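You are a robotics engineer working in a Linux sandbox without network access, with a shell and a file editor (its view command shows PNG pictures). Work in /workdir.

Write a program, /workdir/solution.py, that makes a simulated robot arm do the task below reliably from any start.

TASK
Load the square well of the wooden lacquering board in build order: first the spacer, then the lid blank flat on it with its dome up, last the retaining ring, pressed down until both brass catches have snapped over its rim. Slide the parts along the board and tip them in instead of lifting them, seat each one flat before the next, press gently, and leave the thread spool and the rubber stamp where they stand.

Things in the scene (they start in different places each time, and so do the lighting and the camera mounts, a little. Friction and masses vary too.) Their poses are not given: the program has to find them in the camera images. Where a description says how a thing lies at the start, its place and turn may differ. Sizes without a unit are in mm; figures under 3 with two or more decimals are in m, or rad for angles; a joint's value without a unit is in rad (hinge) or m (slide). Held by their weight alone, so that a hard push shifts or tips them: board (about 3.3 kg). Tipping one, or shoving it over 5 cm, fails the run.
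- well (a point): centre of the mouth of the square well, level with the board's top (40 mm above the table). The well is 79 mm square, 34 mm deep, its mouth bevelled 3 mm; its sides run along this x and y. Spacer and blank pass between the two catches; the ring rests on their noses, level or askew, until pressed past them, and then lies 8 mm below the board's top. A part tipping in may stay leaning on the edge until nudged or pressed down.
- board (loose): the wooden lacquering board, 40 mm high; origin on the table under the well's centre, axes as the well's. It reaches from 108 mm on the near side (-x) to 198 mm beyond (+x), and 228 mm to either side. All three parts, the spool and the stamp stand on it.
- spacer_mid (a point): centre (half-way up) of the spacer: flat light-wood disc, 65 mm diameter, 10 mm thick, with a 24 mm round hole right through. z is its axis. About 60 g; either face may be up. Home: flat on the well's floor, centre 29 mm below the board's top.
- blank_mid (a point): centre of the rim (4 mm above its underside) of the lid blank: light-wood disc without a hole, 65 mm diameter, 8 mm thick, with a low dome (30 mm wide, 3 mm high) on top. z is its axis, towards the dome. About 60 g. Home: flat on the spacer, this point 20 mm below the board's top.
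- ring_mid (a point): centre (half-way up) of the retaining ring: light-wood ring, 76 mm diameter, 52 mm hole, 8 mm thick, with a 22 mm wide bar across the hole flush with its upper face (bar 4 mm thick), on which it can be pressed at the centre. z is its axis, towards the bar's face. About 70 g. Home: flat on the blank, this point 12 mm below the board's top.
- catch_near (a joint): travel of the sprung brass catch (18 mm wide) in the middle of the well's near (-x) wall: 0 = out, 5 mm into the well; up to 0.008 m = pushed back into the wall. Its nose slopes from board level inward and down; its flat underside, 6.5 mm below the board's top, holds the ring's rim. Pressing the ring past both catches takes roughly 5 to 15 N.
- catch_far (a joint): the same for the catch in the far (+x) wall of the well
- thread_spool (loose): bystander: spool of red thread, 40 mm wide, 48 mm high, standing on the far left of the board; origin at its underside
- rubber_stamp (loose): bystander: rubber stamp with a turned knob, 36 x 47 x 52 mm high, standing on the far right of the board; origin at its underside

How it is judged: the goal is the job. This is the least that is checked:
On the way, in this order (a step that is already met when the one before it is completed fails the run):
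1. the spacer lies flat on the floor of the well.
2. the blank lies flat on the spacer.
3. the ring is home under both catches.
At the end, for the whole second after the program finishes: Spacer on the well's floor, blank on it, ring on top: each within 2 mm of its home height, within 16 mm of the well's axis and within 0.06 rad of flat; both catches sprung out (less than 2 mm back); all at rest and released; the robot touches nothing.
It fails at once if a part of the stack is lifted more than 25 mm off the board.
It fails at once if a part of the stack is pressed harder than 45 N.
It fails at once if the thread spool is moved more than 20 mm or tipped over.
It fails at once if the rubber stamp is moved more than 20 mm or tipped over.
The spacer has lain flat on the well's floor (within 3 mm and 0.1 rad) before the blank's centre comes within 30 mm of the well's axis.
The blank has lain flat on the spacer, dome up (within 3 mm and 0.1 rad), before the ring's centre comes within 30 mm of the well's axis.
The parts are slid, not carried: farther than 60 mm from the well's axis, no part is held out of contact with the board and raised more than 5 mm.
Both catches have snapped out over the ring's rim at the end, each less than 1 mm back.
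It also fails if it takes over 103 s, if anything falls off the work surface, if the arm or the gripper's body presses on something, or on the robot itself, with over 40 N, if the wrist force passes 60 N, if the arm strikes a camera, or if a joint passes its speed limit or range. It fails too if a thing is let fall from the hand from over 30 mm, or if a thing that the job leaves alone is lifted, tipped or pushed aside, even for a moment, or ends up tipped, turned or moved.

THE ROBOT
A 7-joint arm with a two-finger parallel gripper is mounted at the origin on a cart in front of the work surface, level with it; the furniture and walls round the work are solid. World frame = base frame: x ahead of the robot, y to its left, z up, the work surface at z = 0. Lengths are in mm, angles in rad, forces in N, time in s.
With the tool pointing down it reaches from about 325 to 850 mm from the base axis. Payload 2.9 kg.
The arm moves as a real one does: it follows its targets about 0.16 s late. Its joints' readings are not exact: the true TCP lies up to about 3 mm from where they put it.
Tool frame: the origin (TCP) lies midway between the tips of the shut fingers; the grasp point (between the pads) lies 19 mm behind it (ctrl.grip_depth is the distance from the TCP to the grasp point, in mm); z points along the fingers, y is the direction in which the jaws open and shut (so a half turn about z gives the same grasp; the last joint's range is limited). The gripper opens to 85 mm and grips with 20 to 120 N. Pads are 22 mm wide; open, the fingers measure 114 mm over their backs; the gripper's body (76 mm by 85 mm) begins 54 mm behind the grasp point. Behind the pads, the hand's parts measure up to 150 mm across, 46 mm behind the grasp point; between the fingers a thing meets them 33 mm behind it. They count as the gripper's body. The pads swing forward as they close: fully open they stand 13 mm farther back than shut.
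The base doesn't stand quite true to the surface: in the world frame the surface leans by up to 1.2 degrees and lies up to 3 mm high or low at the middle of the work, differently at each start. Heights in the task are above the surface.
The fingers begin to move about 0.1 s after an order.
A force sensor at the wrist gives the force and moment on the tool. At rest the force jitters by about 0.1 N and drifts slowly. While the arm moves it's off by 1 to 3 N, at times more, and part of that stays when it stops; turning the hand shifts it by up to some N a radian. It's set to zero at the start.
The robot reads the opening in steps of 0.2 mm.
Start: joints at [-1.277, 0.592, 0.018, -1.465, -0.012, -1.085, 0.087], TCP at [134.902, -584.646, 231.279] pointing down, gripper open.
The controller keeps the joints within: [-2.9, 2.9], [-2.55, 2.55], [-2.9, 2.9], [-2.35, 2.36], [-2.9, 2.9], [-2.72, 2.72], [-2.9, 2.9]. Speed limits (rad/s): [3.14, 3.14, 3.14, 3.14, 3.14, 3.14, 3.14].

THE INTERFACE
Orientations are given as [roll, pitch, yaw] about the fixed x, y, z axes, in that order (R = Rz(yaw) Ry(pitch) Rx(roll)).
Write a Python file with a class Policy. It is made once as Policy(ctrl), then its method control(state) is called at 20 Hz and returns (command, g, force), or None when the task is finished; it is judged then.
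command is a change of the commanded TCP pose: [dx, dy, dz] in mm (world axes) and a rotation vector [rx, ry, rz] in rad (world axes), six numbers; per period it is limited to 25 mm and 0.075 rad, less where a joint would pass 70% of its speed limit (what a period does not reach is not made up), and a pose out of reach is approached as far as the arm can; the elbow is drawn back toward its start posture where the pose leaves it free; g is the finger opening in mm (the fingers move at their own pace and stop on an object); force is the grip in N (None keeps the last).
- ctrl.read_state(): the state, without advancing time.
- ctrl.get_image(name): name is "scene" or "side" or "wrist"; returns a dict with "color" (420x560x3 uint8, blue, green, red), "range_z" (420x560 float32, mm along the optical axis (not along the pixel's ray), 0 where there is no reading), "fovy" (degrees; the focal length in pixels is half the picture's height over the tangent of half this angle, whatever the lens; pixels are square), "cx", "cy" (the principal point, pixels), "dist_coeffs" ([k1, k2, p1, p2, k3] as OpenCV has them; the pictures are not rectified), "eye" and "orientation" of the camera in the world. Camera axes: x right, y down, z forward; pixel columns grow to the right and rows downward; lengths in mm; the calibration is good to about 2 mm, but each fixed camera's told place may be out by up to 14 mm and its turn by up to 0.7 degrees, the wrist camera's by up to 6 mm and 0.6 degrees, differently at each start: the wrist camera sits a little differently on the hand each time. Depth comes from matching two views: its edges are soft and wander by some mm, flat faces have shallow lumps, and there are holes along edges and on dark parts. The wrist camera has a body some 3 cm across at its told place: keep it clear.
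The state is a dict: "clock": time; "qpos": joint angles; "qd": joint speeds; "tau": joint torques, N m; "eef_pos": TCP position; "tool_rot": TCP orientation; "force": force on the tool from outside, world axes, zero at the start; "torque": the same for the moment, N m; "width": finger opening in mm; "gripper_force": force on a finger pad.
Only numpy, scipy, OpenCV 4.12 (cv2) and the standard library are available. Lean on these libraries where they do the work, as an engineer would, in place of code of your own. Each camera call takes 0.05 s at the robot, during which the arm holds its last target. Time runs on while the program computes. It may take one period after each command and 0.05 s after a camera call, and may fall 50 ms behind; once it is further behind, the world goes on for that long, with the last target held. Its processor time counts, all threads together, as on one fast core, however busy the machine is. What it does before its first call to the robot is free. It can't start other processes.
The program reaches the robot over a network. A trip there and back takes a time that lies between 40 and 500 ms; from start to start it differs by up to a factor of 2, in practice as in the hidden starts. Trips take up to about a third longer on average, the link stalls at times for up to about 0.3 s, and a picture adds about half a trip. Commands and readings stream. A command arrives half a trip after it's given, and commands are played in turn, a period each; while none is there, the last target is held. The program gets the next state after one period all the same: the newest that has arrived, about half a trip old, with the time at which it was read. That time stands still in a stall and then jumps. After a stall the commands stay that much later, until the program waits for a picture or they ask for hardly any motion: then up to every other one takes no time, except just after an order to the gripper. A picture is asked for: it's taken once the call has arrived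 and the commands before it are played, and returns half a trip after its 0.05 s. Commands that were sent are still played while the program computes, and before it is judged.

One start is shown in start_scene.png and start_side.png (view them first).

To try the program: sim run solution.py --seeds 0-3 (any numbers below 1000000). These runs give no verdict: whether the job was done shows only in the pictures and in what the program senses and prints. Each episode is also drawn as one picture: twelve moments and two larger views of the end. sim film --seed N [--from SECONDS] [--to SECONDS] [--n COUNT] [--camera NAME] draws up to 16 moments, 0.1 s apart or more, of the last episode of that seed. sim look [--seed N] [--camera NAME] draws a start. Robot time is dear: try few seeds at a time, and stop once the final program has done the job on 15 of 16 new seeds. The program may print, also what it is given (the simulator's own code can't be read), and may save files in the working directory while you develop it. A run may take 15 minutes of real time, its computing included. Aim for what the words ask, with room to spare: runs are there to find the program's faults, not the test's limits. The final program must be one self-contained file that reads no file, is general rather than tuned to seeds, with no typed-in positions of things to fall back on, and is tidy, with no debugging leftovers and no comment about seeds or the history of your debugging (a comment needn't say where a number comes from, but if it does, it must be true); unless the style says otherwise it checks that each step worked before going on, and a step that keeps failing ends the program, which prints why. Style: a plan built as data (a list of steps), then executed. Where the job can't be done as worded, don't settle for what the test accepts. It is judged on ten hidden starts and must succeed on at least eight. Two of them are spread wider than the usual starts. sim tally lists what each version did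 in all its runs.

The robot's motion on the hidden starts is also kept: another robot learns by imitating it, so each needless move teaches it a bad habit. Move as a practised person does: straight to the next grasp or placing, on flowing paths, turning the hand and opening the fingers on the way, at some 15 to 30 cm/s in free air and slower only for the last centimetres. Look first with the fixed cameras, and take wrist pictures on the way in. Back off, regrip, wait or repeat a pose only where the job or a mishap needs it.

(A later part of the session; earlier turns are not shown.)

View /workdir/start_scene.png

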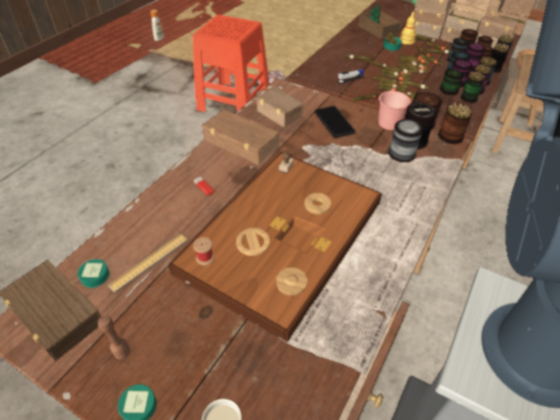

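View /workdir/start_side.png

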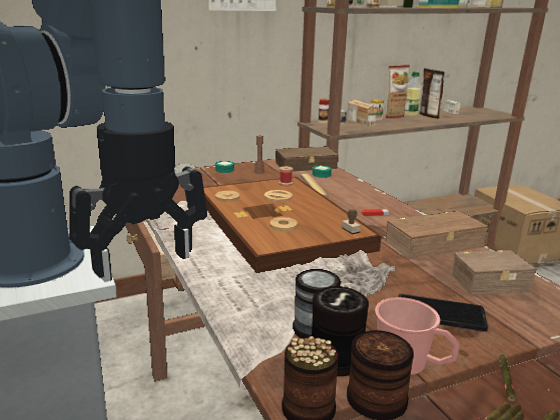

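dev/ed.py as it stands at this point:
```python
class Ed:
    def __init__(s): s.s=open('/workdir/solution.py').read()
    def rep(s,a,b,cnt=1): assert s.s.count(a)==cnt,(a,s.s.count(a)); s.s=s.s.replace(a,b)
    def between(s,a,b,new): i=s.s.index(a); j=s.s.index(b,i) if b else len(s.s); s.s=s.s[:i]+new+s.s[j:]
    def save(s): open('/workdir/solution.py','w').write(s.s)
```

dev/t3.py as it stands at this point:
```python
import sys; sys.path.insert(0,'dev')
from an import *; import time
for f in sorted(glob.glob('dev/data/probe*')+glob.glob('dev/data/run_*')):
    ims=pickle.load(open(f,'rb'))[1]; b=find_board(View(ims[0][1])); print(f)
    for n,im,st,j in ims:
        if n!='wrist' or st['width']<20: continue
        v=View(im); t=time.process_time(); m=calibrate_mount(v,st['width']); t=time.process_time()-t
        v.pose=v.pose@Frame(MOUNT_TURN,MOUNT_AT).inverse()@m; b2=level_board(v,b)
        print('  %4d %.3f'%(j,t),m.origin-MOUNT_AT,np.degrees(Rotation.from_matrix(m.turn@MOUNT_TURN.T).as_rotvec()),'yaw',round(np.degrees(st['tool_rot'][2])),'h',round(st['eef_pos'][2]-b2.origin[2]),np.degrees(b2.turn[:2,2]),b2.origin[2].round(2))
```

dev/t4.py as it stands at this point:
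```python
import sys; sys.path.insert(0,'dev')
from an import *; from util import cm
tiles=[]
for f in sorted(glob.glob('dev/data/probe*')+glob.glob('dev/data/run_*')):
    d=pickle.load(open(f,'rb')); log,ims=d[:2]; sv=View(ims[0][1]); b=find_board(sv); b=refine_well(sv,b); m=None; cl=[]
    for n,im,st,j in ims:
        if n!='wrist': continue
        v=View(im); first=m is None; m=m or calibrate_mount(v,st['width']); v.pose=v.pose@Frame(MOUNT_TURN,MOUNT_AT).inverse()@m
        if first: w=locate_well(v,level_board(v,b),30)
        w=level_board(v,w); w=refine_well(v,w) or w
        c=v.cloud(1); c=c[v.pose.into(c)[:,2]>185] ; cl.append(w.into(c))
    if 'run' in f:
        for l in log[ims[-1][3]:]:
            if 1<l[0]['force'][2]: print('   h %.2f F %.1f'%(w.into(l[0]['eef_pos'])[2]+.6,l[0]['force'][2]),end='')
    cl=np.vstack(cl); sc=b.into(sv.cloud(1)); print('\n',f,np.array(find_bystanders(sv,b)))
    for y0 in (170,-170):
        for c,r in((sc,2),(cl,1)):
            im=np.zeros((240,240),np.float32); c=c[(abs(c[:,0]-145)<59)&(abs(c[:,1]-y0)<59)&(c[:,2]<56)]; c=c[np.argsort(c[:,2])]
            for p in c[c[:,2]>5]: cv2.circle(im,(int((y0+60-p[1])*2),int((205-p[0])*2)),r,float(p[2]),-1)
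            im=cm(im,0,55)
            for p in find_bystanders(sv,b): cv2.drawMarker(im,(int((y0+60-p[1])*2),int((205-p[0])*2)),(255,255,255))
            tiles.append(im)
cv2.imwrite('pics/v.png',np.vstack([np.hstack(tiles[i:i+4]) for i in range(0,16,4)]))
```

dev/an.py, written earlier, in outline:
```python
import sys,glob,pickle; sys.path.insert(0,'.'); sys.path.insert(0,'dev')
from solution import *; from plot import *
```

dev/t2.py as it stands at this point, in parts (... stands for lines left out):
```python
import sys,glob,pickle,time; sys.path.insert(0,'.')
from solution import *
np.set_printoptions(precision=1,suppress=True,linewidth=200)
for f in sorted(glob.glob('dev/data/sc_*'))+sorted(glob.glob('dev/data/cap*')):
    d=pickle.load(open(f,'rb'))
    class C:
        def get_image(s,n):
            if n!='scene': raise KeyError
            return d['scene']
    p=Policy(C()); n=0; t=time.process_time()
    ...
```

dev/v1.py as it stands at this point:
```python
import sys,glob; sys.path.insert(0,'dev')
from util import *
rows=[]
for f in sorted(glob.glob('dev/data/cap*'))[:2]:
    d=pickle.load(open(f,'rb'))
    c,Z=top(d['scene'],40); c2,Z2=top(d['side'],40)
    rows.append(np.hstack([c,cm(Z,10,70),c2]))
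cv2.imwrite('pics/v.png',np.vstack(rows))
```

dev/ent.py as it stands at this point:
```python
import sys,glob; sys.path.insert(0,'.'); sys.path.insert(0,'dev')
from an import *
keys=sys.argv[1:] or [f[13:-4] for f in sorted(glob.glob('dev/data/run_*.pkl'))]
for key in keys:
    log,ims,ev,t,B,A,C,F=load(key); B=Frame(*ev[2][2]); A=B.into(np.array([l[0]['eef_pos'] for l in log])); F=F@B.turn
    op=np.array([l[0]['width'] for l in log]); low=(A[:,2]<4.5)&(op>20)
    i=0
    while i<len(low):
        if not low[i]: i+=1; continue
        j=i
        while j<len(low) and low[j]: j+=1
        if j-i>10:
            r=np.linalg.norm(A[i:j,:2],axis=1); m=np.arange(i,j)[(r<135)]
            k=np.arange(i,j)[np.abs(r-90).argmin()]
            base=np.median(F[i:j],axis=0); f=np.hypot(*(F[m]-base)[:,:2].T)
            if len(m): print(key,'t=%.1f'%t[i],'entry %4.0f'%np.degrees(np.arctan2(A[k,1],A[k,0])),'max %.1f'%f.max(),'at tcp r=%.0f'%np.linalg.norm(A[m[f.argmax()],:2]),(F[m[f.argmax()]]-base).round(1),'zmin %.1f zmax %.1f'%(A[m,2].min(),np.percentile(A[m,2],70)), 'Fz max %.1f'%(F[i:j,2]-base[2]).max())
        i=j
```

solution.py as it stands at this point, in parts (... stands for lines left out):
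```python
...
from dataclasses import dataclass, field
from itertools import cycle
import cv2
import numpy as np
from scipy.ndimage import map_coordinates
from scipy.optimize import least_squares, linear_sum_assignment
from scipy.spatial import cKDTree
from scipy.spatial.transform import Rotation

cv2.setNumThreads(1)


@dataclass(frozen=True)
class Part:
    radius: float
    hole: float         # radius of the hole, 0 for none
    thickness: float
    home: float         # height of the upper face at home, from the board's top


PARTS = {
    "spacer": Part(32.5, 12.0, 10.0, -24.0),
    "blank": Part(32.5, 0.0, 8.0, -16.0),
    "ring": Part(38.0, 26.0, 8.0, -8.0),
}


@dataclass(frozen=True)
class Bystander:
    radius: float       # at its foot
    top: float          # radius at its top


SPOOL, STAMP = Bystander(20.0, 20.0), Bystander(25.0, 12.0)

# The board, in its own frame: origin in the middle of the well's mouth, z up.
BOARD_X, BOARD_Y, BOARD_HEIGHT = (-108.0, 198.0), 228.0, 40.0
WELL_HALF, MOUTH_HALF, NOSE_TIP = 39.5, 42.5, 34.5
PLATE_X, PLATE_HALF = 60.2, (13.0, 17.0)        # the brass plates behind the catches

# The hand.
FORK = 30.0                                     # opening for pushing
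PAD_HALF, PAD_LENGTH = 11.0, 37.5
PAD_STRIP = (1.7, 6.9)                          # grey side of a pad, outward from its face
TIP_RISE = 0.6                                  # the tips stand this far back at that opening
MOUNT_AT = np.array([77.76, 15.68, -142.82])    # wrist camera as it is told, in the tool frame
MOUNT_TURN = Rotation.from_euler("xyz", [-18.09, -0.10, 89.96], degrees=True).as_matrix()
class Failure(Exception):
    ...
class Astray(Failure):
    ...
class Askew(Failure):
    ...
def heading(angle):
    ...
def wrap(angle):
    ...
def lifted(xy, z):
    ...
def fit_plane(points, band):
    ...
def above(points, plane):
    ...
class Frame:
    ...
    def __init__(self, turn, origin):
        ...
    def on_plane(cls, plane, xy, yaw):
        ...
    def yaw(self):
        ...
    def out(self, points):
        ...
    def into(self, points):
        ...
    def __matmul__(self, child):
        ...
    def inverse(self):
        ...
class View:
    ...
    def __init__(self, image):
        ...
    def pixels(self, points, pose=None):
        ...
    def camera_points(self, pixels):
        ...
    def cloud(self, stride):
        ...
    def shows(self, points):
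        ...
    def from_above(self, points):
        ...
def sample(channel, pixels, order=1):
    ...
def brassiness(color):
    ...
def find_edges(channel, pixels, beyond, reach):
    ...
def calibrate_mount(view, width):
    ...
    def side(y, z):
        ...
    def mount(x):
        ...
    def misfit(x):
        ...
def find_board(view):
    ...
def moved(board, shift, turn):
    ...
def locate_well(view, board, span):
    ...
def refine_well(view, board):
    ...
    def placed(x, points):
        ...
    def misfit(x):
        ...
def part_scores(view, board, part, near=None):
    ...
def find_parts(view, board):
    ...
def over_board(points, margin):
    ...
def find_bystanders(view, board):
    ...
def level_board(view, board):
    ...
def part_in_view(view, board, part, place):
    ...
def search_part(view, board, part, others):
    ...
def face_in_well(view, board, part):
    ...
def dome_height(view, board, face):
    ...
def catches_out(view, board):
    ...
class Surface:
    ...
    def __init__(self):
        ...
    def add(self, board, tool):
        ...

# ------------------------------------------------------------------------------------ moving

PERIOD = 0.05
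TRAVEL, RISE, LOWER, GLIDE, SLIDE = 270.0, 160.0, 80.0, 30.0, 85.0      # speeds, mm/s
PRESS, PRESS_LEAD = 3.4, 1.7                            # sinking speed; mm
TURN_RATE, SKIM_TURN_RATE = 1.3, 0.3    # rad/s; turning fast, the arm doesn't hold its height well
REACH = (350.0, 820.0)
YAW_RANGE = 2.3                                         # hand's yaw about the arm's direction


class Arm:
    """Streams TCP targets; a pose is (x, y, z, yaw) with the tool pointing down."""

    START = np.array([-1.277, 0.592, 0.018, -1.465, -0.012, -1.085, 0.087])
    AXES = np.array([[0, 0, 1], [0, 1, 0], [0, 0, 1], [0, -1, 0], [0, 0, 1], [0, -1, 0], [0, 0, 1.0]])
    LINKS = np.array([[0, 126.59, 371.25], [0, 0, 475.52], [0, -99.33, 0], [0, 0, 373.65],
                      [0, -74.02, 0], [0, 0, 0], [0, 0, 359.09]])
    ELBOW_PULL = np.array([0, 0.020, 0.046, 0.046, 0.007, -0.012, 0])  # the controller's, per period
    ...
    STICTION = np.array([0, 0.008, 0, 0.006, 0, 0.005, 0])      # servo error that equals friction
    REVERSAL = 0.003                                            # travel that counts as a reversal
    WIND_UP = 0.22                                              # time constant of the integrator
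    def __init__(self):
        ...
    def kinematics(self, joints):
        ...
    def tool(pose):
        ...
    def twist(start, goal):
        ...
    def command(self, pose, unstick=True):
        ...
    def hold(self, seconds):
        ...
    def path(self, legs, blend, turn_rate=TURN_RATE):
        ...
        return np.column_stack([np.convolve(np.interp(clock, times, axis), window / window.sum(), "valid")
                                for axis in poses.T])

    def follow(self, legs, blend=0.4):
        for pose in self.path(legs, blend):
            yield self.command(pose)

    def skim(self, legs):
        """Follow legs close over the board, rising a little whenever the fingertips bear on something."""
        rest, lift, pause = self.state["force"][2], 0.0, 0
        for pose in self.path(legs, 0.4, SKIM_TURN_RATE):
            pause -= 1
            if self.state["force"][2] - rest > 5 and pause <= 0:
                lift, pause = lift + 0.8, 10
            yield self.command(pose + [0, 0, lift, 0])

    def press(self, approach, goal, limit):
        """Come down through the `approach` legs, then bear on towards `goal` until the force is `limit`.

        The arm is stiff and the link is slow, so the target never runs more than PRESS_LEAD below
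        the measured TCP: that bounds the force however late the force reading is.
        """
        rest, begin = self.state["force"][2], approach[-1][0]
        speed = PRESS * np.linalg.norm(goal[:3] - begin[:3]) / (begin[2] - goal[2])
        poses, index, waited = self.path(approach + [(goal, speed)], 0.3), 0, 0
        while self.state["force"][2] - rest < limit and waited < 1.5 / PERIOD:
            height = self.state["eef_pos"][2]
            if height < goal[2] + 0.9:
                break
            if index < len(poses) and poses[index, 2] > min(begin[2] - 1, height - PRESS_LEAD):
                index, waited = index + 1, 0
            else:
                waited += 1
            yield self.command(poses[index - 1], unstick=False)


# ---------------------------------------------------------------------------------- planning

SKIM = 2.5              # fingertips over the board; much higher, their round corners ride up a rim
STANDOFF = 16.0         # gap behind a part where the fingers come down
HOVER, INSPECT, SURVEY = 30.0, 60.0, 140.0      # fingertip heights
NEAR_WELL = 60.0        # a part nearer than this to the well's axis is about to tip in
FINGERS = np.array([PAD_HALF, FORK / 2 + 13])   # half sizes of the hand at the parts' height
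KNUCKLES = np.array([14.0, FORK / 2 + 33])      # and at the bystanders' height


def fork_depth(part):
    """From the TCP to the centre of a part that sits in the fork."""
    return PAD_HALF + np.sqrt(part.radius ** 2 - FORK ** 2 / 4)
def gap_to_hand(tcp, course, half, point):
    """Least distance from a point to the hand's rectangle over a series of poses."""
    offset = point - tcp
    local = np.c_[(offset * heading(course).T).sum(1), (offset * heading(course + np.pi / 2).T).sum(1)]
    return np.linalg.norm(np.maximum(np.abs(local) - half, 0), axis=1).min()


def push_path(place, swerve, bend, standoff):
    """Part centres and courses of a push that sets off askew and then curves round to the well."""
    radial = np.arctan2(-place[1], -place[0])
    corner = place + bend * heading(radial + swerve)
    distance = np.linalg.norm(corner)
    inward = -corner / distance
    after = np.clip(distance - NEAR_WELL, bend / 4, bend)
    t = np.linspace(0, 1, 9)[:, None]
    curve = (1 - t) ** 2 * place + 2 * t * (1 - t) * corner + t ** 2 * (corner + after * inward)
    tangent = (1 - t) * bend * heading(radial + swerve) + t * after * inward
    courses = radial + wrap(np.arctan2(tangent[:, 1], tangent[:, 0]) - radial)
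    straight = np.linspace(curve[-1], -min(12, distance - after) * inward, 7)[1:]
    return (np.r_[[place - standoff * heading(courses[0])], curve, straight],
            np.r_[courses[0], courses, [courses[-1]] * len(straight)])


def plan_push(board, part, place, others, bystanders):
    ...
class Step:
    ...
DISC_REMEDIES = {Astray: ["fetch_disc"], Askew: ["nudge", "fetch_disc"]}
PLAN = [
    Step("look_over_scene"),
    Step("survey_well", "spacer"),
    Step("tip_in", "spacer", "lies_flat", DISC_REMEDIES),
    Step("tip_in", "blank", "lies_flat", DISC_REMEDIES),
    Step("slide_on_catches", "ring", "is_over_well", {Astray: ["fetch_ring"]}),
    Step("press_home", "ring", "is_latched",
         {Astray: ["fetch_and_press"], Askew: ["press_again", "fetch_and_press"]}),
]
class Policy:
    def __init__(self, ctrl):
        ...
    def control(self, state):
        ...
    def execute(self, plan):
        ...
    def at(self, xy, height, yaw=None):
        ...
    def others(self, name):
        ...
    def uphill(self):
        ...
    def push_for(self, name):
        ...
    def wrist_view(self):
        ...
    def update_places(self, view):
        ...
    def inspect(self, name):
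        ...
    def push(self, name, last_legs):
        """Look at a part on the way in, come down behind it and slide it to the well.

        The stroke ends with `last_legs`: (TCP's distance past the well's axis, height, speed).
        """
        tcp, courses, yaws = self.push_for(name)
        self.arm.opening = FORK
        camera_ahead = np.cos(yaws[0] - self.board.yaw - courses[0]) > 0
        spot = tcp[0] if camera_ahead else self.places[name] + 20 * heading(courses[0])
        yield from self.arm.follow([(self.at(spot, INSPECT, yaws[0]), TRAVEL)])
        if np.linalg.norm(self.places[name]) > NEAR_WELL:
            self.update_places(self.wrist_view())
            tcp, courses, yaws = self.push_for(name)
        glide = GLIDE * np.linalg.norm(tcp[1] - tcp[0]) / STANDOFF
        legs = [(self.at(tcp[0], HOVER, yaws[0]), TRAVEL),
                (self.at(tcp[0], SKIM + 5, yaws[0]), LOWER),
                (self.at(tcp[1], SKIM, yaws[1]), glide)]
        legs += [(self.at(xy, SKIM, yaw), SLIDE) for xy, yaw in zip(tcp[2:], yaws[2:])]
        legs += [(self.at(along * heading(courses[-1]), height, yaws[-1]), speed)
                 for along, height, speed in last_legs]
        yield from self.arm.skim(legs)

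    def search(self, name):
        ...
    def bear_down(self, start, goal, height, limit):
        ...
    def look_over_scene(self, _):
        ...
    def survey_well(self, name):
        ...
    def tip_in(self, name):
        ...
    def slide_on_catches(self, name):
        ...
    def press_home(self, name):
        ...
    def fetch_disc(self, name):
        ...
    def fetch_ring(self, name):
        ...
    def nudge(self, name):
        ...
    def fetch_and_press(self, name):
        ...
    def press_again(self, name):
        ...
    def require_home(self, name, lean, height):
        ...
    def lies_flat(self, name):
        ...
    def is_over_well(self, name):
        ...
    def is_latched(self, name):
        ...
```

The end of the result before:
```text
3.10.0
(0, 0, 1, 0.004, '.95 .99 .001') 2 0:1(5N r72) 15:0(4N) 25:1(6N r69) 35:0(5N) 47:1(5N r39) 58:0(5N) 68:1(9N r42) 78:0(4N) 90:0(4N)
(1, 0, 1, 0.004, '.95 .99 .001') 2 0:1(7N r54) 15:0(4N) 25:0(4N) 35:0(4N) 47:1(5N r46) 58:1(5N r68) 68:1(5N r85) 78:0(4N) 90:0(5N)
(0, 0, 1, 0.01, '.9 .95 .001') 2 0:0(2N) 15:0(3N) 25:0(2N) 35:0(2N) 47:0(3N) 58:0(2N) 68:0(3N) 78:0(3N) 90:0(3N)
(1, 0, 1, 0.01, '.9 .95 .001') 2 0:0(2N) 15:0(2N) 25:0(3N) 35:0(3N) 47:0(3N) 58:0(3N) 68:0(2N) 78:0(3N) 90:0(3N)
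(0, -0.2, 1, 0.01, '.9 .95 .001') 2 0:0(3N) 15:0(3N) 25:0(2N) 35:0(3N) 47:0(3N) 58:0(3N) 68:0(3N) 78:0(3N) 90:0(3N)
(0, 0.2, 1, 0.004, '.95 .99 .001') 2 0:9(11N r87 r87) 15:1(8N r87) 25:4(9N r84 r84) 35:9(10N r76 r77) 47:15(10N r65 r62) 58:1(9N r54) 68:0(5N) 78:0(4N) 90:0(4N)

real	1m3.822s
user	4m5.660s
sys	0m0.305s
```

```bash
cd /workdir && cp solution.py dev/v11.py && python3 - <<'E'
import sys; sys.path.insert(0,'dev')
from ed import Ed
e=Ed()
e.between('def push_path(','@dataclass(frozen=True)\nclass Step','''def gap_to_snags(centres, part):
    """How near a path comes to the four places where the part's rim butts on the side of a catch."""
    snags = np.array([[-1, -1], [-1, 1], [1, -1], [1, 1]]) * (CATCH_CORNER + [0, part.radius])
    along = np.linspace(centres[:-1], centres[1:], 6).reshape(-1, 1, 2)
    return np.linalg.norm(along - snags, axis=-1).min()


def push_path(place, swerve, bend, standoff):
    """Part centres and courses of a push that sets off askew and then curves round to the well."""
    radial = np.arctan2(-place[1], -place[0])
    corner = place + bend * heading(radial + swerve)
    distance = np.linalg.norm(corner)
    inward = -corner / distance
    after = np.clip(distance - NEAR_WELL, min(bend / 4, 12), bend)
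    t = np.linspace(0, 1, 9)[:, None]
    curve = (1 - t) ** 2 * place + 2 * t * (1 - t) * corner + t ** 2 * (corner + after * inward)
    tangent = (1 - t) * bend * heading(radial + swerve) + t * after * inward
    courses = radial + wrap(np.arctan2(tangent[:, 1], tangent[:, 0]) - radial)
    straight = np.linspace(curve[-1], -min(12, distance - after) * inward, 7)[1:]
    return (np.r_[[place - standoff * heading(courses[0])], curve, straight],
            np.r_[courses[0], courses, [courses[-1]] * len(straight)])


def plan_push(board, part, place, others, bystanders):
    """TCP places and courses that bring a part over the well, as straight as there's room for."""
    run = max(np.linalg.norm(place) - NEAR_WELL, 2)
    shapes = sorted((abs(swerve), swerve, share * run, standoff)
                    for swerve in np.radians(np.r_[-100:-30:10, -30:30:5, 30:101:10])
                    for share in (0.3, 0.6, 0.95) for standoff in (STANDOFF, STANDOFF / 2))
    best = (np.inf,)
    for least_turn, swerve, bend, standoff in shapes:
        if least_turn > best[0]:
            break
        centres, courses = push_path(place, swerve, bend, standoff)
        cost = (np.ptp(courses) + (1 - standoff / STANDOFF)
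                + 0.02 * max(SNAG_ROOM - gap_to_snags(centres, part), 0) ** 2)
        if cost >= best[0] or not over_board(centres, 18).all():
            continue
        tcp = centres - fork_depth(part) * heading(courses).T
        reach = np.linalg.norm(board.out(lifted(tcp, 0.0))[:, :2], axis=1)
        room = [reach.min() - REACH[0] + 10, REACH[1] - reach.max()]
        for thing, at in others + bystanders:
            passing = np.linalg.norm(centres[1:] - at, axis=1)
            room += [gap_to_hand(tcp, courses, FINGERS, at) - thing.radius,
                     passing.min() - thing.radius - part.radius + 6]
        room += [gap_to_hand(tcp, courses, KNUCKLES, at) - thing.top for thing, at in bystanders]
        cost += 0.05 * (np.maximum(12 - np.array(room), 0) ** 2).sum()
        if min(room) > 0 and cost < best[0]:
            best = (cost, tcp, courses)
    if best[0] == np.inf:
        raise Failure("there is no room for the hand behind the part")
    return best[1:]


''')
e.rep('''PLATE_X, PLATE_HALF''','''CATCH_CORNER = np.array([41.0, 9.0])            # of a catch's flat top, which stands in the bevel
PLATE_X, PLATE_HALF''')
e.rep('''FINGERS = np.array''','''SNAG_ROOM = 25.0        # berth given to the places where a part can snag on a catch
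FINGERS = np.array''')
e.save()
E
cat > dev/t3.py <<'E'
import sys,glob,pickle,time,os; sys.path.insert(0,'.')
from solution import *
np.set_printoptions(precision=1,suppress=True,linewidth=200)
if not os.path.exists('dev/data/layouts.pkl'):
    L=[]
    for f in sorted(glob.glob('dev/data/sc_*'))+sorted(glob.glob('dev/data/cap*')):
        d=pickle.load(open(f,'rb'))
        class C:
            def get_image(s,n): return d['scene']
        p=Policy(C()); list(p.look_over_scene(0)); L.append((f[9:],(p.board.turn,p.board.origin),p.places,[(t is SPOOL,a) for t,a in p.bystanders]))
    pickle.dump(L,open('dev/data/layouts.pkl','wb'))
L=pickle.load(open('dev/data/layouts.pkl','rb')); tiles=[]
for f,b,P,by in L:
    B=Frame(*b); by=[(SPOOL if s else STAMP,a) for s,a in by]; P=dict(P); o=[]
    im=np.full((330,480,3),255,np.uint8); px=lambda p:(int(240-p[1]),int(210-p[0]))
    cv2.rectangle(im,px((198,228)),px((-108,-228)),(0,0,0)); cv2.rectangle(im,px((42,42)),px((-42,-42)),(0,0,0))
    for t,a in by: cv2.circle(im,px(a),int(t.radius),(0,0,0),-1)
    for k,col in zip(PARTS,((255,0,0),(0,150,0),(0,0,255))):
        pl=P.pop(k); t=time.process_time(); tcp,c=plan_push(B,PARTS[k],pl,[(PARTS[n],a) for n,a in P.items()],by); t=time.process_time()-t
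        ce=tcp+fork_depth(PARTS[k])*heading(c).T
        room=min([gap_to_hand(tcp,c,FINGERS,a)-th.radius for th,a in [(PARTS[n],a) for n,a in P.items()]+by]+[gap_to_hand(tcp,c,KNUCKLES,a)-th.top for th,a in by])
        o.append('r%3.0f %4.0f>%4.0f turn%3.0f gap%3.0f room%3.0f %2.0fms'%(np.linalg.norm(pl),np.degrees(np.arctan2(pl[1],pl[0])),np.degrees(wrap(c[-1]+np.pi)),np.degrees(np.ptp(c)),gap_to_snags(ce,PARTS[k]),room,t*1e3))
        cv2.circle(im,px(pl),int(PARTS[k].radius),col); cv2.polylines(im,[np.array([px(q) for q in ce[1:]])],0,col,2); cv2.polylines(im,[np.array([px(q) for q in tcp])],0,col,1)
        n=heading(c[0]+np.pi/2); u=heading(c[0]); cv2.polylines(im,[np.array([px(tcp[0]+a*11*u+b*28*n) for a,b in((1,1),(1,-1),(-1,-1),(-1,1))])],1,col)
    print(f[:10],' | '.join(o)); cv2.putText(im,f[:10],(15,325),0,.6,(0,0,0)); tiles.append(im)
cv2.imwrite('pics/v.png',np.vstack([np.hstack(tiles[i:i+4]) for i in range(0,28,4)]))
E
python3 dev/t3.py
```

View /workdir/pics/v.png

```text
sc_215209. r157    7>   7 turn  0 gap 37 room 84  1ms | r170   99>  99 turn  0 gap 34 room 94  1ms | r146  -89> -89 turn  0 gap 40 room 76  1ms
sc_216723. r141  109> 109 turn  0 gap 26 room120  1ms | r115  -84> -84 turn  0 gap 36 room 54  1ms | r166  -30> -27 turn  8 gap 24 room 27  7ms
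sc_217524. r 93 -113>-110 turn  8 gap 24 room 54  6ms | r174  101> 101 turn  0 gap 32 room 92  1ms | r117  -28> -28 turn  0 gap 23 room 28  2ms
sc_219089. r 84  -11> -11 turn  0 gap 33 room 27  5ms | r154  -46> -81 turn 85 gap 34 room 10 50ms | r176   81>  81 turn  0 gap 33 room 41  1ms
sc_221546. r125   -7>  -7 turn  0 gap 36 room 91  5ms | r131 -111>-111 turn  0 gap 24 room132  1ms | r159   97>  97 turn  0 gap 35 room 91  1ms
sc_225566. r175   96>  96 turn  0 gap 36 room 91  1ms | r173   27>  19 turn 13 gap 26 room 29  3ms | r183 -108>-108 turn  0 gap 25 room112  5ms
sc_228448. r164   30>  22 turn 12 gap 23 room 16  9ms | r144   82>  82 turn  0 gap 35 room 47  1ms | r169  -80> -80 turn  0 gap 33 room 46  4ms
sc_229318. r132    4>   4 turn  0 gap 39 room 19  1ms | r119  -55> -71 turn 36 gap 25 room 14  8ms | r113   53>  78 turn 76 gap 31 room 11 15ms
sc_233106. r140   -3>  -3 turn  0 gap 39 room 62  1ms | r157   77>  77 turn  0 gap 30 room 22  1ms | r103 -109>-109 turn  0 gap 23 room120  1ms
sc_233412. r109   27>  20 turn 17 gap 25 room 38  4ms | r112  106> 106 turn  0 gap 28 room119  1ms | r116  -76> -76 turn  0 gap 28 room 27  1ms
sc_234664. r152  111> 111 turn  0 gap 24 room 51  1ms | r166 -110>-110 turn  0 gap 24 room 51  1ms | r 87    0>   0 turn  0 gap 47 room110  1ms
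sc_235537. r100    9>   9 turn  0 gap 34 room 38  1ms | r136   97>  97 turn  0 gap 36 room 85  1ms | r114  -56> -71 turn 35 gap 22 room 12  9ms
sc_237224. r155  -93> -93 turn  0 gap 39 room 68  1ms | r119   -1>  -1 turn  0 gap 40 room110  1ms | r161   99>  99 turn  0 gap 33 room103  1ms
sc_240383. r120   64>  73 turn 19 gap 27 room 12  6ms | r137  -77> -77 turn  0 gap 30 room 44  1ms | r144    2>   2 turn  0 gap 45 room 96  1ms
sc_242455. r172   90>  90 turn  0 gap 41 room 16  1ms | r105   43>  22 turn 61 gap 23 room 18 12ms | r128  -72> -72 turn  0 gap 24 room 23  1ms
sc_242544. r123 -102>-102 turn  0 gap 31 room104  1ms | r161   84>  84 turn  0 gap 37 room 58  1ms | r150    3>   3 turn  0 gap 44 room 93  1ms
sc_242625. r101 -117>-110 turn 16 gap 24 room 98  5ms | r163   26>  18 turn 12 gap 27 room 30  3ms | r110  104> 104 turn  0 gap 28 room116  1ms
sc_243129. r146   71>  69 turn 12 gap 24 room 11  8ms | r174   33>  25 turn 13 gap 20 room  9 12ms | r144  -92> -92 turn  0 gap 40 room 88  1ms
sc_247933. r128  -90> -90 turn  0 gap 41 room 68  1ms | r169   73>  81 turn 13 gap 34 room  6 27ms | r120   38>  25 turn 28 gap 24 room 13  8ms
sc_248090. r190  103> 103 turn  0 gap 30 room 57  1ms | r101    6>   6 turn  0 gap 37 room 91  1ms | r147  -88> -88 turn  0 gap 40 room 66  1ms
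sc_248682. r149  -21> -21 turn  0 gap 24 room 37  1ms | r105   61>  71 turn 25 gap 25 room 29  6ms | r135  -71> -71 turn  0 gap 23 room 16  1ms
sc_250558. r 97 -103>-103 turn  0 gap 31 room 75  1ms | r182   81>  81 turn  0 gap 34 room 42  1ms | r135  -14> -14 turn  0 gap 36 room 66  1ms
sc_259339. r 98   -2>  -2 turn  0 gap 40 room 75  1ms | r156  106> 106 turn  0 gap 28 room101  1ms | r143  -80> -80 turn  0 gap 33 room 50  1ms
sc_270903. r 88   75>  75 turn  0 gap 29 room 32  1ms | r104   -7>  -7 turn  0 gap 37 room 46  1ms | r143  -58> -27 turn 71 gap 23 room 12 20ms
cap_0_2285 r183  105> 105 turn  0 gap 29 room 16  1ms | r102   56>  70 turn 39 gap 24 room 25  8ms | r 92  -66> -71 turn 15 gap 23 room 17  5ms
cap_1_2294 r147  -78> -78 turn  0 gap 32 room 32  1ms | r156   34>  16 turn 58 gap 29 room 10 23ms | r133   73>  73 turn  0 gap 25 room 20  1ms
cap_2_2724 r141  -66> -72 turn 11 gap 26 room 11 12ms | r156  -24> -21 turn  8 gap 24 room 37  2ms | r105   65>  71 turn 17 gap 23 room 18  5ms
cap_3_2398 r124  -84> -84 turn  0 gap 37 room 72  1ms | r116   31>  19 turn 27 gap 26 room 23  7ms | r 97  125> 107 turn 58 gap 25 room124 11ms
```

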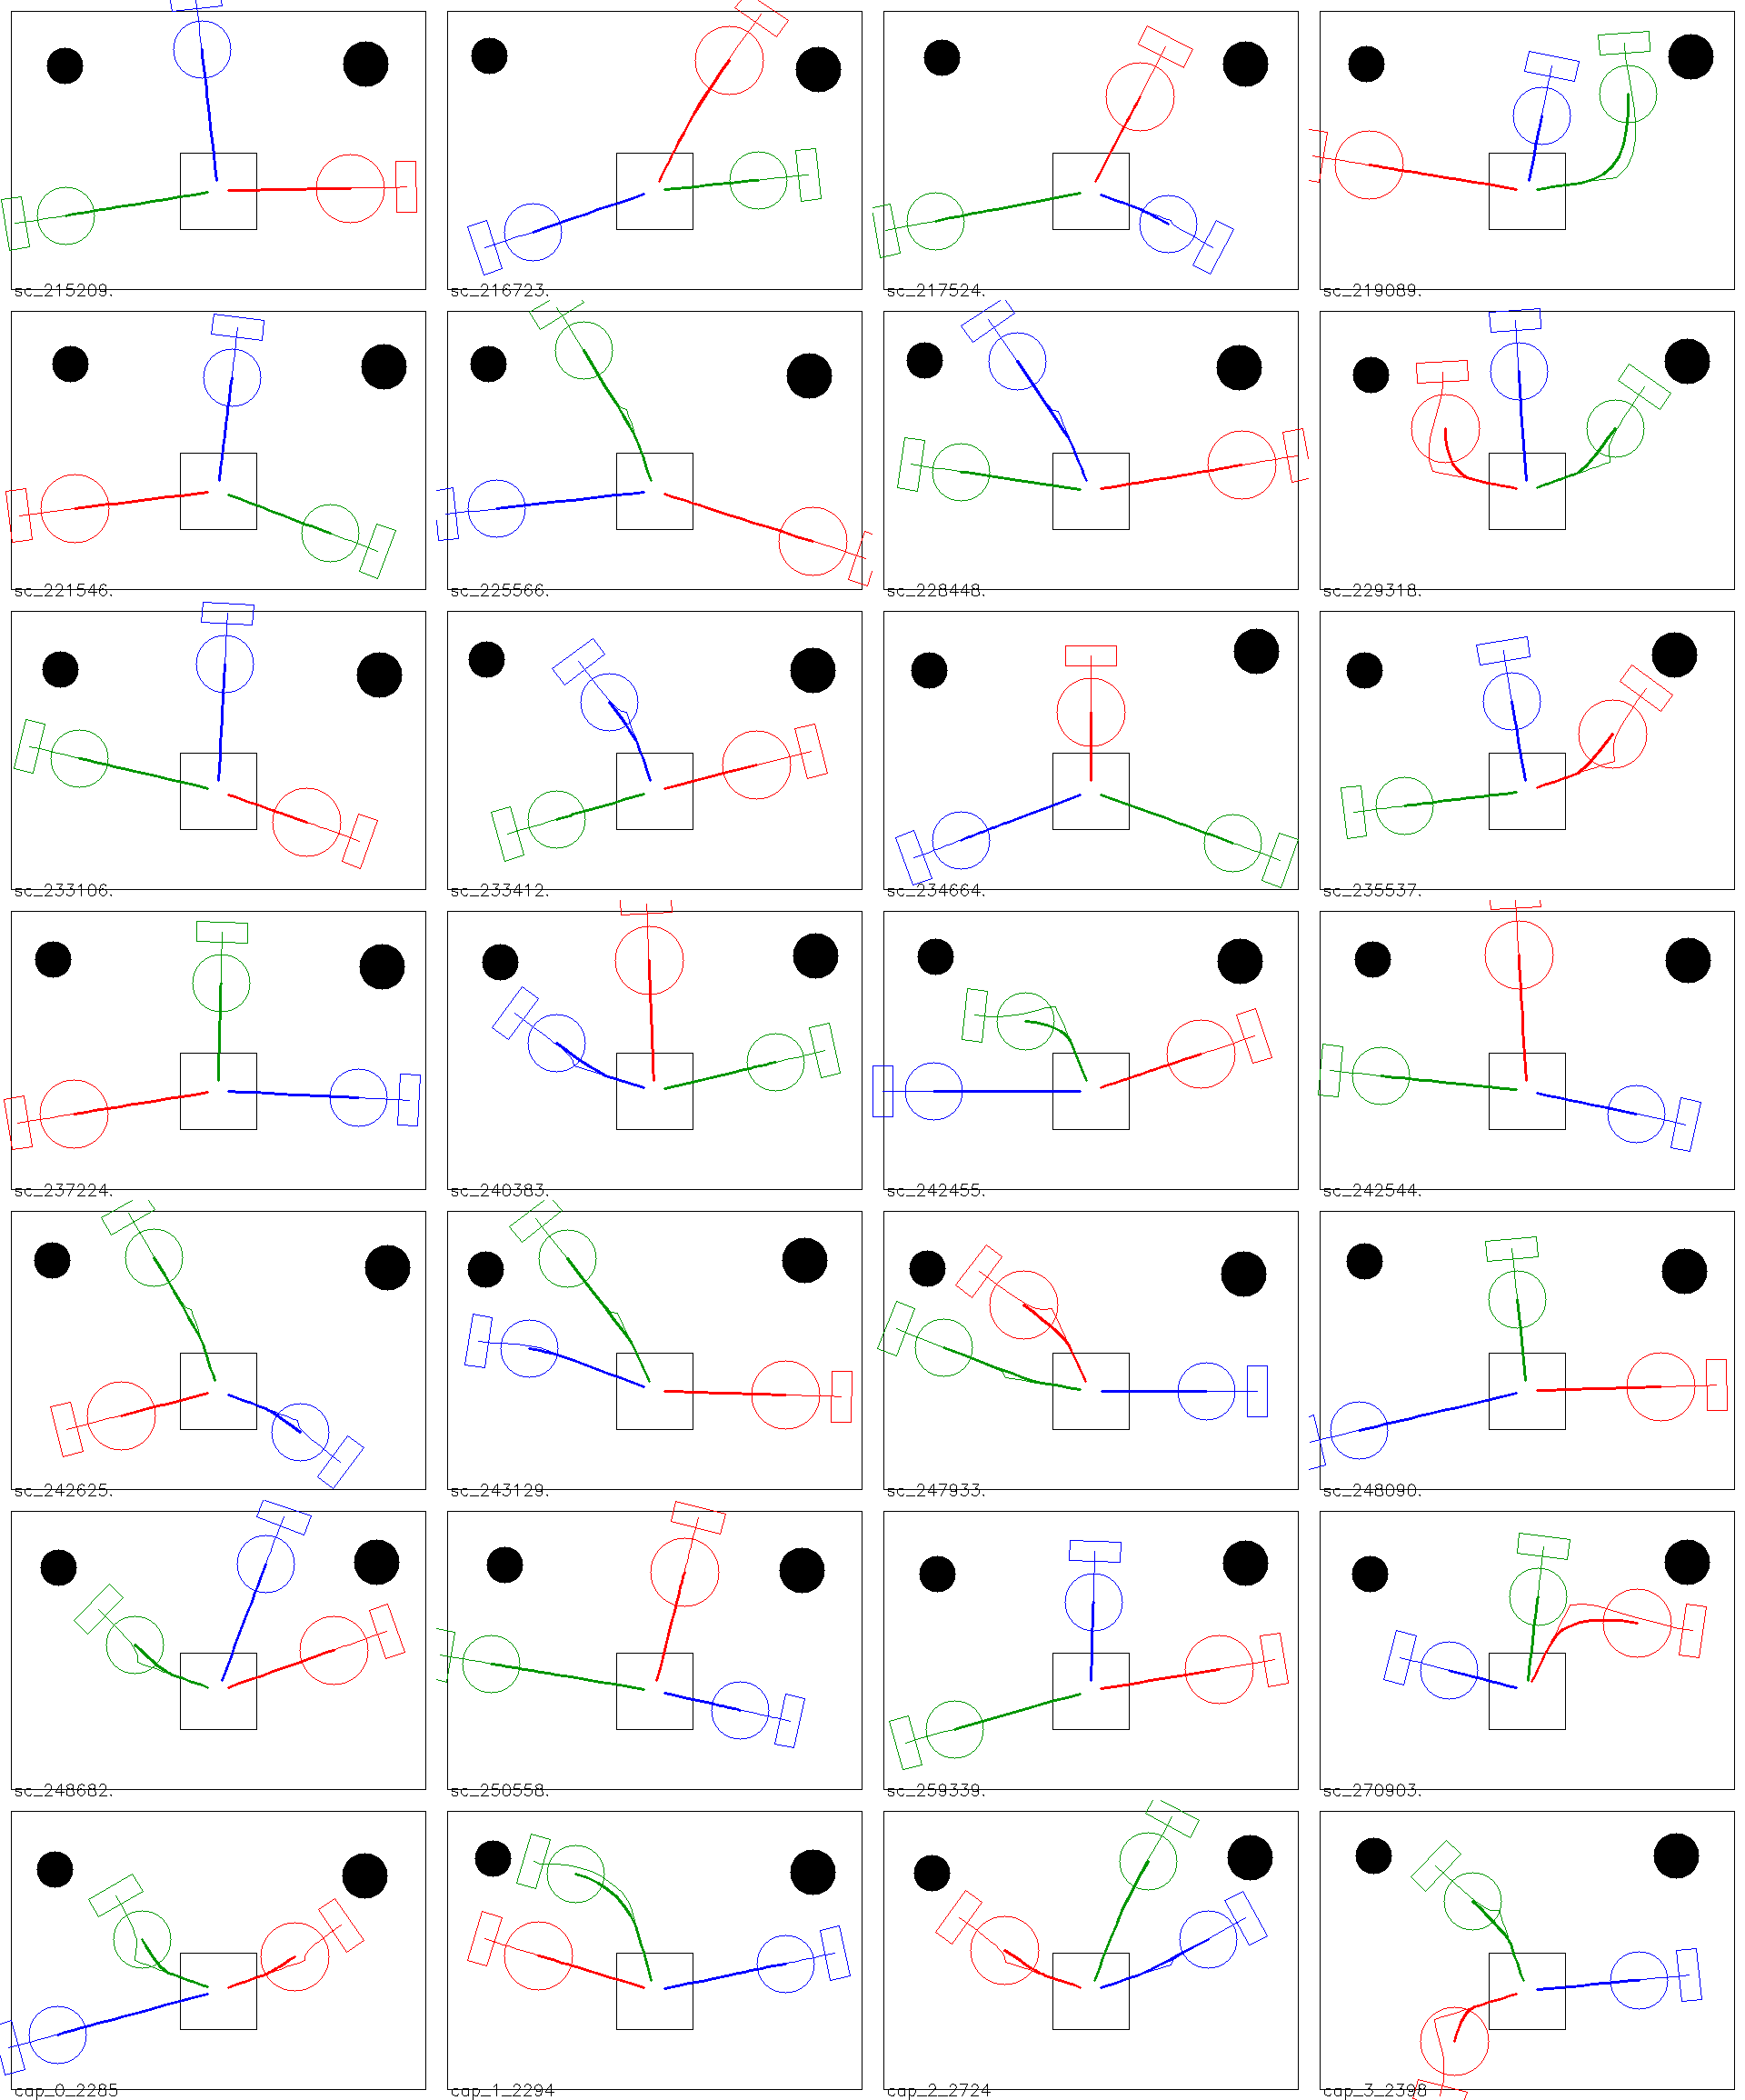

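```bash
cd /workdir && python3 - <<'E'
import sys; sys.path.insert(0,'dev')
from ed import Ed
e=Ed()
e.rep('''    """Part centres and courses of a push that sets off askew and then curves round to the well."""
''','''    """Part centres and the fork's courses in a push that sets off askew and curves round to the well."""
''')
e.rep('''    straight = np.linspace(curve[-1]''','''    # The fork holds a part that moves a little aslant, so it can spread its turn along the curve.
    way = np.linalg.norm(np.diff(curve, axis=0, prepend=curve[:1]), axis=1).cumsum()
    courses += (np.interp(way, way[[0, -1]], courses[[0, -1]]) - courses).clip(-ASLANT, ASLANT)
    straight = np.linspace(curve[-1]''')
e.rep('''FINGERS = np.array''','''ASLANT = 0.22           # between the way the fork faces and the way the part moves, at most
FINGERS = np.array''')
e.save()
E
python3 dev/t3.py | awk '{print}' | sed -n '4p;8p;15p;19p;24,28p'; python3 - <<'E'
import cv2
a=cv2.imread('/workdir/pics/v.png'); cv2.imwrite('/workdir/pics/v.png',a[990:])
E
```

View /workdir/pics/v.png

```text
sc_219089. r 84  -11> -11 turn  0 gap 33 room 27  1ms | r154  -46> -81 turn 85 gap 34 room 10 28ms | r176   81>  81 turn  0 gap 33 room 41  1ms
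sc_229318. r132    4>   4 turn  0 gap 39 room 19  1ms | r119  -55> -71 turn 36 gap 25 room 14 10ms | r113   53>  78 turn 76 gap 31 room 11 18ms
sc_242455. r172   90>  90 turn  0 gap 41 room 16  1ms | r105   43>  22 turn 61 gap 23 room 18 14ms | r128  -72> -72 turn  0 gap 24 room 23  1ms
sc_247933. r128  -90> -90 turn  0 gap 41 room 68  1ms | r169   73>  81 turn 13 gap 34 room  6 29ms | r120   38>  25 turn 28 gap 24 room 13  9ms
sc_270903. r 88   75>  75 turn  0 gap 29 room 32  1ms | r104   -7>  -7 turn  0 gap 37 room 46  1ms | r143  -58> -25 turn 93 gap 25 room 14 26ms
cap_0_2285 r183  105> 105 turn  0 gap 29 room 16  1ms | r102   56>  70 turn 39 gap 24 room 25 10ms | r 92  -66> -71 turn 15 gap 23 room 17  6ms
cap_1_2294 r147  -78> -78 turn  0 gap 32 room 32  1ms | r156   34>  16 turn 58 gap 29 room 10 25ms | r133   73>  73 turn  0 gap 25 room 20  1ms
cap_2_2724 r141  -66> -72 turn 11 gap 26 room 11 13ms | r156  -24> -21 turn  8 gap 24 room 37  2ms | r105   65>  71 turn 17 gap 23 room 18  6ms
cap_3_2398 r124  -84> -84 turn  0 gap 37 room 72  1ms | r116   31>  19 turn 27 gap 26 room 23  8ms | r 97  125> 107 turn 58 gap 25 room124 12ms
```

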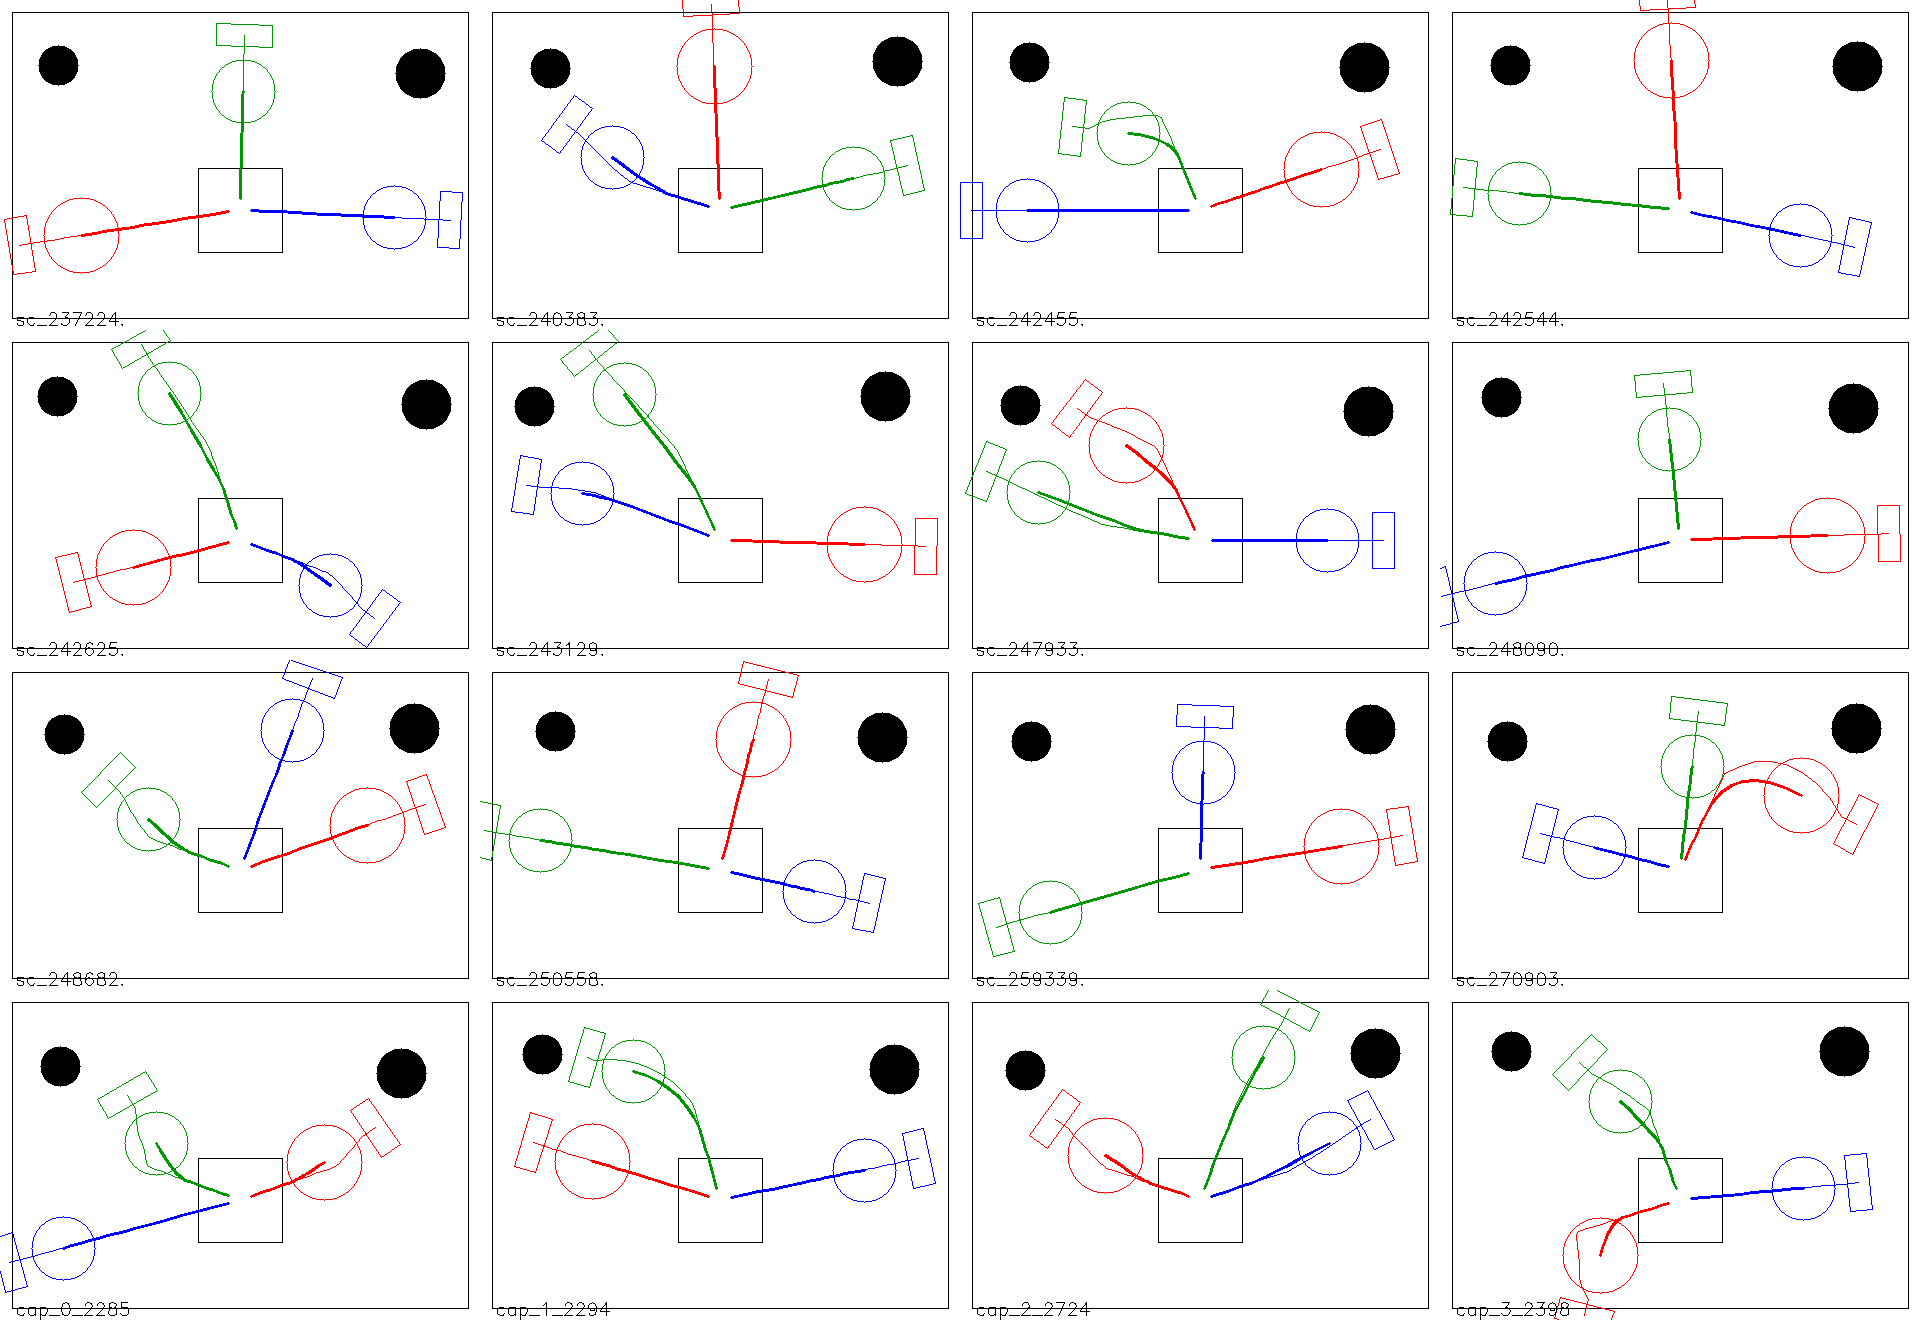

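```bash
cd /workdir && cat > dev/t4.py <<'E'
import sys,pickle,time; sys.path.insert(0,'.')
from solution import *
np.set_printoptions(precision=1,suppress=True,linewidth=200)
L=pickle.load(open('dev/data/layouts.pkl','rb'))
allp=np.array([a for l in L for a in l[2].values()]); print('parts x',allp[:,0].min(),allp[:,0].max(),'y',np.abs(allp[:,1]).max(),'r',np.linalg.norm(allp,axis=1).min())
by=np.array([[a for s,a in sorted(l[3],key=lambda q:q[0])] for l in L]); print(by.min(0),by.max(0))
print('min part-bystander',min(np.linalg.norm(a-b) for l in L for a in l[2].values() for _,b in l[3]))
f,b,P,by=[l for l in L if '247933' in l[0]][0]; by=[(SPOOL if s else STAMP,a) for s,a in by]
for sw in (-80,-60,-40,-20,0,10,20,40):
  for so in (16,8):
    ce,c=push_path(P['blank'],np.radians(sw),33,so); tcp=ce-fork_depth(PARTS['blank'])*heading(c).T
    print(sw,so,round(np.degrees(np.ptp(c))),np.array([gap_to_hand(tcp,c,FINGERS,P['ring'])-38,np.linalg.norm(ce[1:]-P['ring'],axis=1).min()-70.5]+[gap_to_hand(tcp,c,H,a)-r for t,a in by if a[1]>0 for H,r in((FINGERS,t.radius),(KNUCKLES,t.top))]),over_board(ce,18).all())
rng=np.random.default_rng(0); R=[]; fails=0
for i in range(700):
    f,b,_,by=L[i%28]; B=Frame(b[0],b[1]+np.r_[rng.uniform(-20,20,2),0]); by=[(SPOOL if s else STAMP,a+rng.uniform(-6,6,2)) for s,a in by]; P={}
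    for k in PARTS:
        while 1:
            p=np.array([rng.uniform(-66,160),rng.uniform(-190,190)])
            if np.abs(p).max()>79 and np.linalg.norm(p)<195 and all(np.linalg.norm(p-a)>95 for a in P.values()) and all(np.linalg.norm(p-a)>80 for _,a in by): break
        P[k]=p
    for k in PARTS:
        pl=P.pop(k); ot=[(PARTS[n],a) for n,a in P.items()]
        try: tcp,c=plan_push(B,PARTS[k],pl,ot,by)
        except Failure: fails+=1; continue
        ce=tcp+fork_depth(PARTS[k])*heading(c).T
        R.append((gap_to_snags(ce,PARTS[k]),np.degrees(np.ptp(c)),min([gap_to_hand(tcp,c,FINGERS,a)-th.radius for th,a in ot]+[99]),min([gap_to_hand(tcp,c,H,a)-r for t,a in by for H,r in((FINGERS,t.radius),(KNUCKLES,t.top))])))
R=np.array(R); print('fails',fails,'of',2100); print(np.percentile(R,[0,.5,1,2,5,10,50,90,99],axis=0))
E
python3 dev/t4.py
```

```text
parts x -57.0 156.0 y 184.5 r 84.13382197428095
[[ 126.5 -186.4]
 [ 127.2  162. ]] [[ 153.2 -161.9]
 [ 148.5  185.4]]
min part-bystander 81.2035851785244
-80 16 91 [16.7 17.4 -2.7 -5.7] True
-80 8 91 [16.7 17.4  5.3  2.3] True
-60 16 71 [20.5 16.   1.6 -1.4] True
-60 8 71 [20.5 16.   9.6  6.6] True
-40 16 48 [17.2 13.  -3.9 -7.7] True
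-40 8 48 [17.2 13.   3.8  0.3] True
-20 16 25 [11.4  6.9 11.1 -8.9] True
-20 8 25 [11.4  6.9 11.9 -8.2] True
0 16 0 [ 3.7 -0.5 30.1 10.1] True
0 8 0 [ 3.7 -0.5 30.1 10.1] True
10 16 12 [-0.4 -4.8 33.2 13. ] True
10 8 12 [-0.4 -4.8 33.2 13. ] True
20 16 25 [-4.4 -8.9 32.9 12.8] True
20 8 25 [-4.4 -8.9 32.9 12.8] True
40 16 48 [-11.2 -15.4  27.9   8. ] True
40 8 48 [-11.2 -15.4  27.9   8. ] True
fails 1 of 2100
[[  4.6   0.    0.4   0. ]
 [ 11.9   0.    9.2   2.3]
 [ 15.2   0.   10.8   4. ]
 [ 18.4   0.   11.9   6.1]
 [ 21.7   0.   16.4   9.5]
 [ 22.8   0.   27.2  11.5]
 [ 28.1   0.   99.   61.4]
 [ 39.1  45.7  99.  119.5]
 [ 44.1 101.8  99.  135.2]]
```

```bash
cd /workdir && python3 - <<'E'
import sys; sys.path.insert(0,'dev')
from ed import Ed
e=Ed()
e.between('    def skim(self, legs):','    def press(self','''    def skim(self, legs):
        """Follow legs close over the board, rising a little whenever the fingertips bear on something.

        Breaks off and returns False if the hand runs up against something.
        """
        rest, lift, pause = np.array(self.state["force"]), 0.0, 0
        for pose in self.path(legs, 0.4, SKIM_TURN_RATE):
            load, pause = self.state["force"] - rest, pause - 1
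            if np.hypot(*load[:2]) > BUMP + max(load[2], 0):
                return False
            if load[2] > BUMP and pause <= 0:
                lift, pause = lift + 0.8, 10
            rest[:2] += PERIOD * load[:2]       # the sensor's zero wanders as the hand turns
            yield self.command(pose + [0, 0, lift, 0])
        return True

''')
e.rep('''REACH = (350.0''','''BUMP = 5.0                                              # more force than sliding a part takes
REACH = (350.0''')
e.rep('''        yield from self.arm.skim(legs)
''','''        if not (yield from self.arm.skim(legs)):
            print(f"The {name} ran up against something.")
            back = self.board.into(self.arm.pose[:3])[:2] - 5 * heading(courses[-1])
            yield from self.arm.follow([(self.at(back, SKIM + 1), GLIDE), (self.at(back, HOVER), LOWER),
                                        (self.at(np.zeros(2), INSPECT), RISE)])
''')
e.save()
E
python3 - <<'E'
import sys,glob; sys.path.insert(0,'/workdir'); sys.path.insert(0,'/workdir/dev')
import os; os.chdir('/workdir')
from an import *
for f in sorted(glob.glob('dev/data/run_*.pkl')):
    log,ims,ev,t,B,A,C,F=load(f[13:-4]); o=[]
    for a,b in zip(ev[2:],ev[3:]):
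        rest=F[a[0]+1].copy(); m=0
        for x in F[a[0]+1:b[0]]:
            l=x-rest; m=max(m,np.hypot(*l[:2])-max(l[2],0)); rest[:2]+=.05*l[:2]
        o.append(round(float(m),1))
    print(f,o)
E
```

```text
dev/data/run_219089.pkl [1.8, 1.6, 1.7, 2.8, 0.7, 0.8]
dev/data/run_233412.pkl [1.6, 0.8, 1.3, 1.5, 1.3, 1.8, 1.6, 1.1]
dev/data/run_237224.pkl [1.5, 1.1, 2.1, 1.4, 0.8, 0.9]
dev/data/run_242544.pkl [2.4, 1.8, 1.4, 1.2, 1.6, 1.7]
dev/data/run_243129.pkl [1.9, 1.4, 1.6, 2.0, 0.9, 1.4]
dev/data/run_247933.pkl [2.1, 1.4, 1.0, 1.9, 8.2, 1.4, 1.2, 0.8]
dev/data/run_248090.pkl [1.5, 1.0, 1.3, 1.0, 0.9, 1.5, 1.1, 1.6, 1.0, 1.6, 1.6, 0.9, 1.2, 1.1]
dev/data/run_270903.pkl [0.8, 1.0, 1.5, 1.3, 1.0, 2.4]
```

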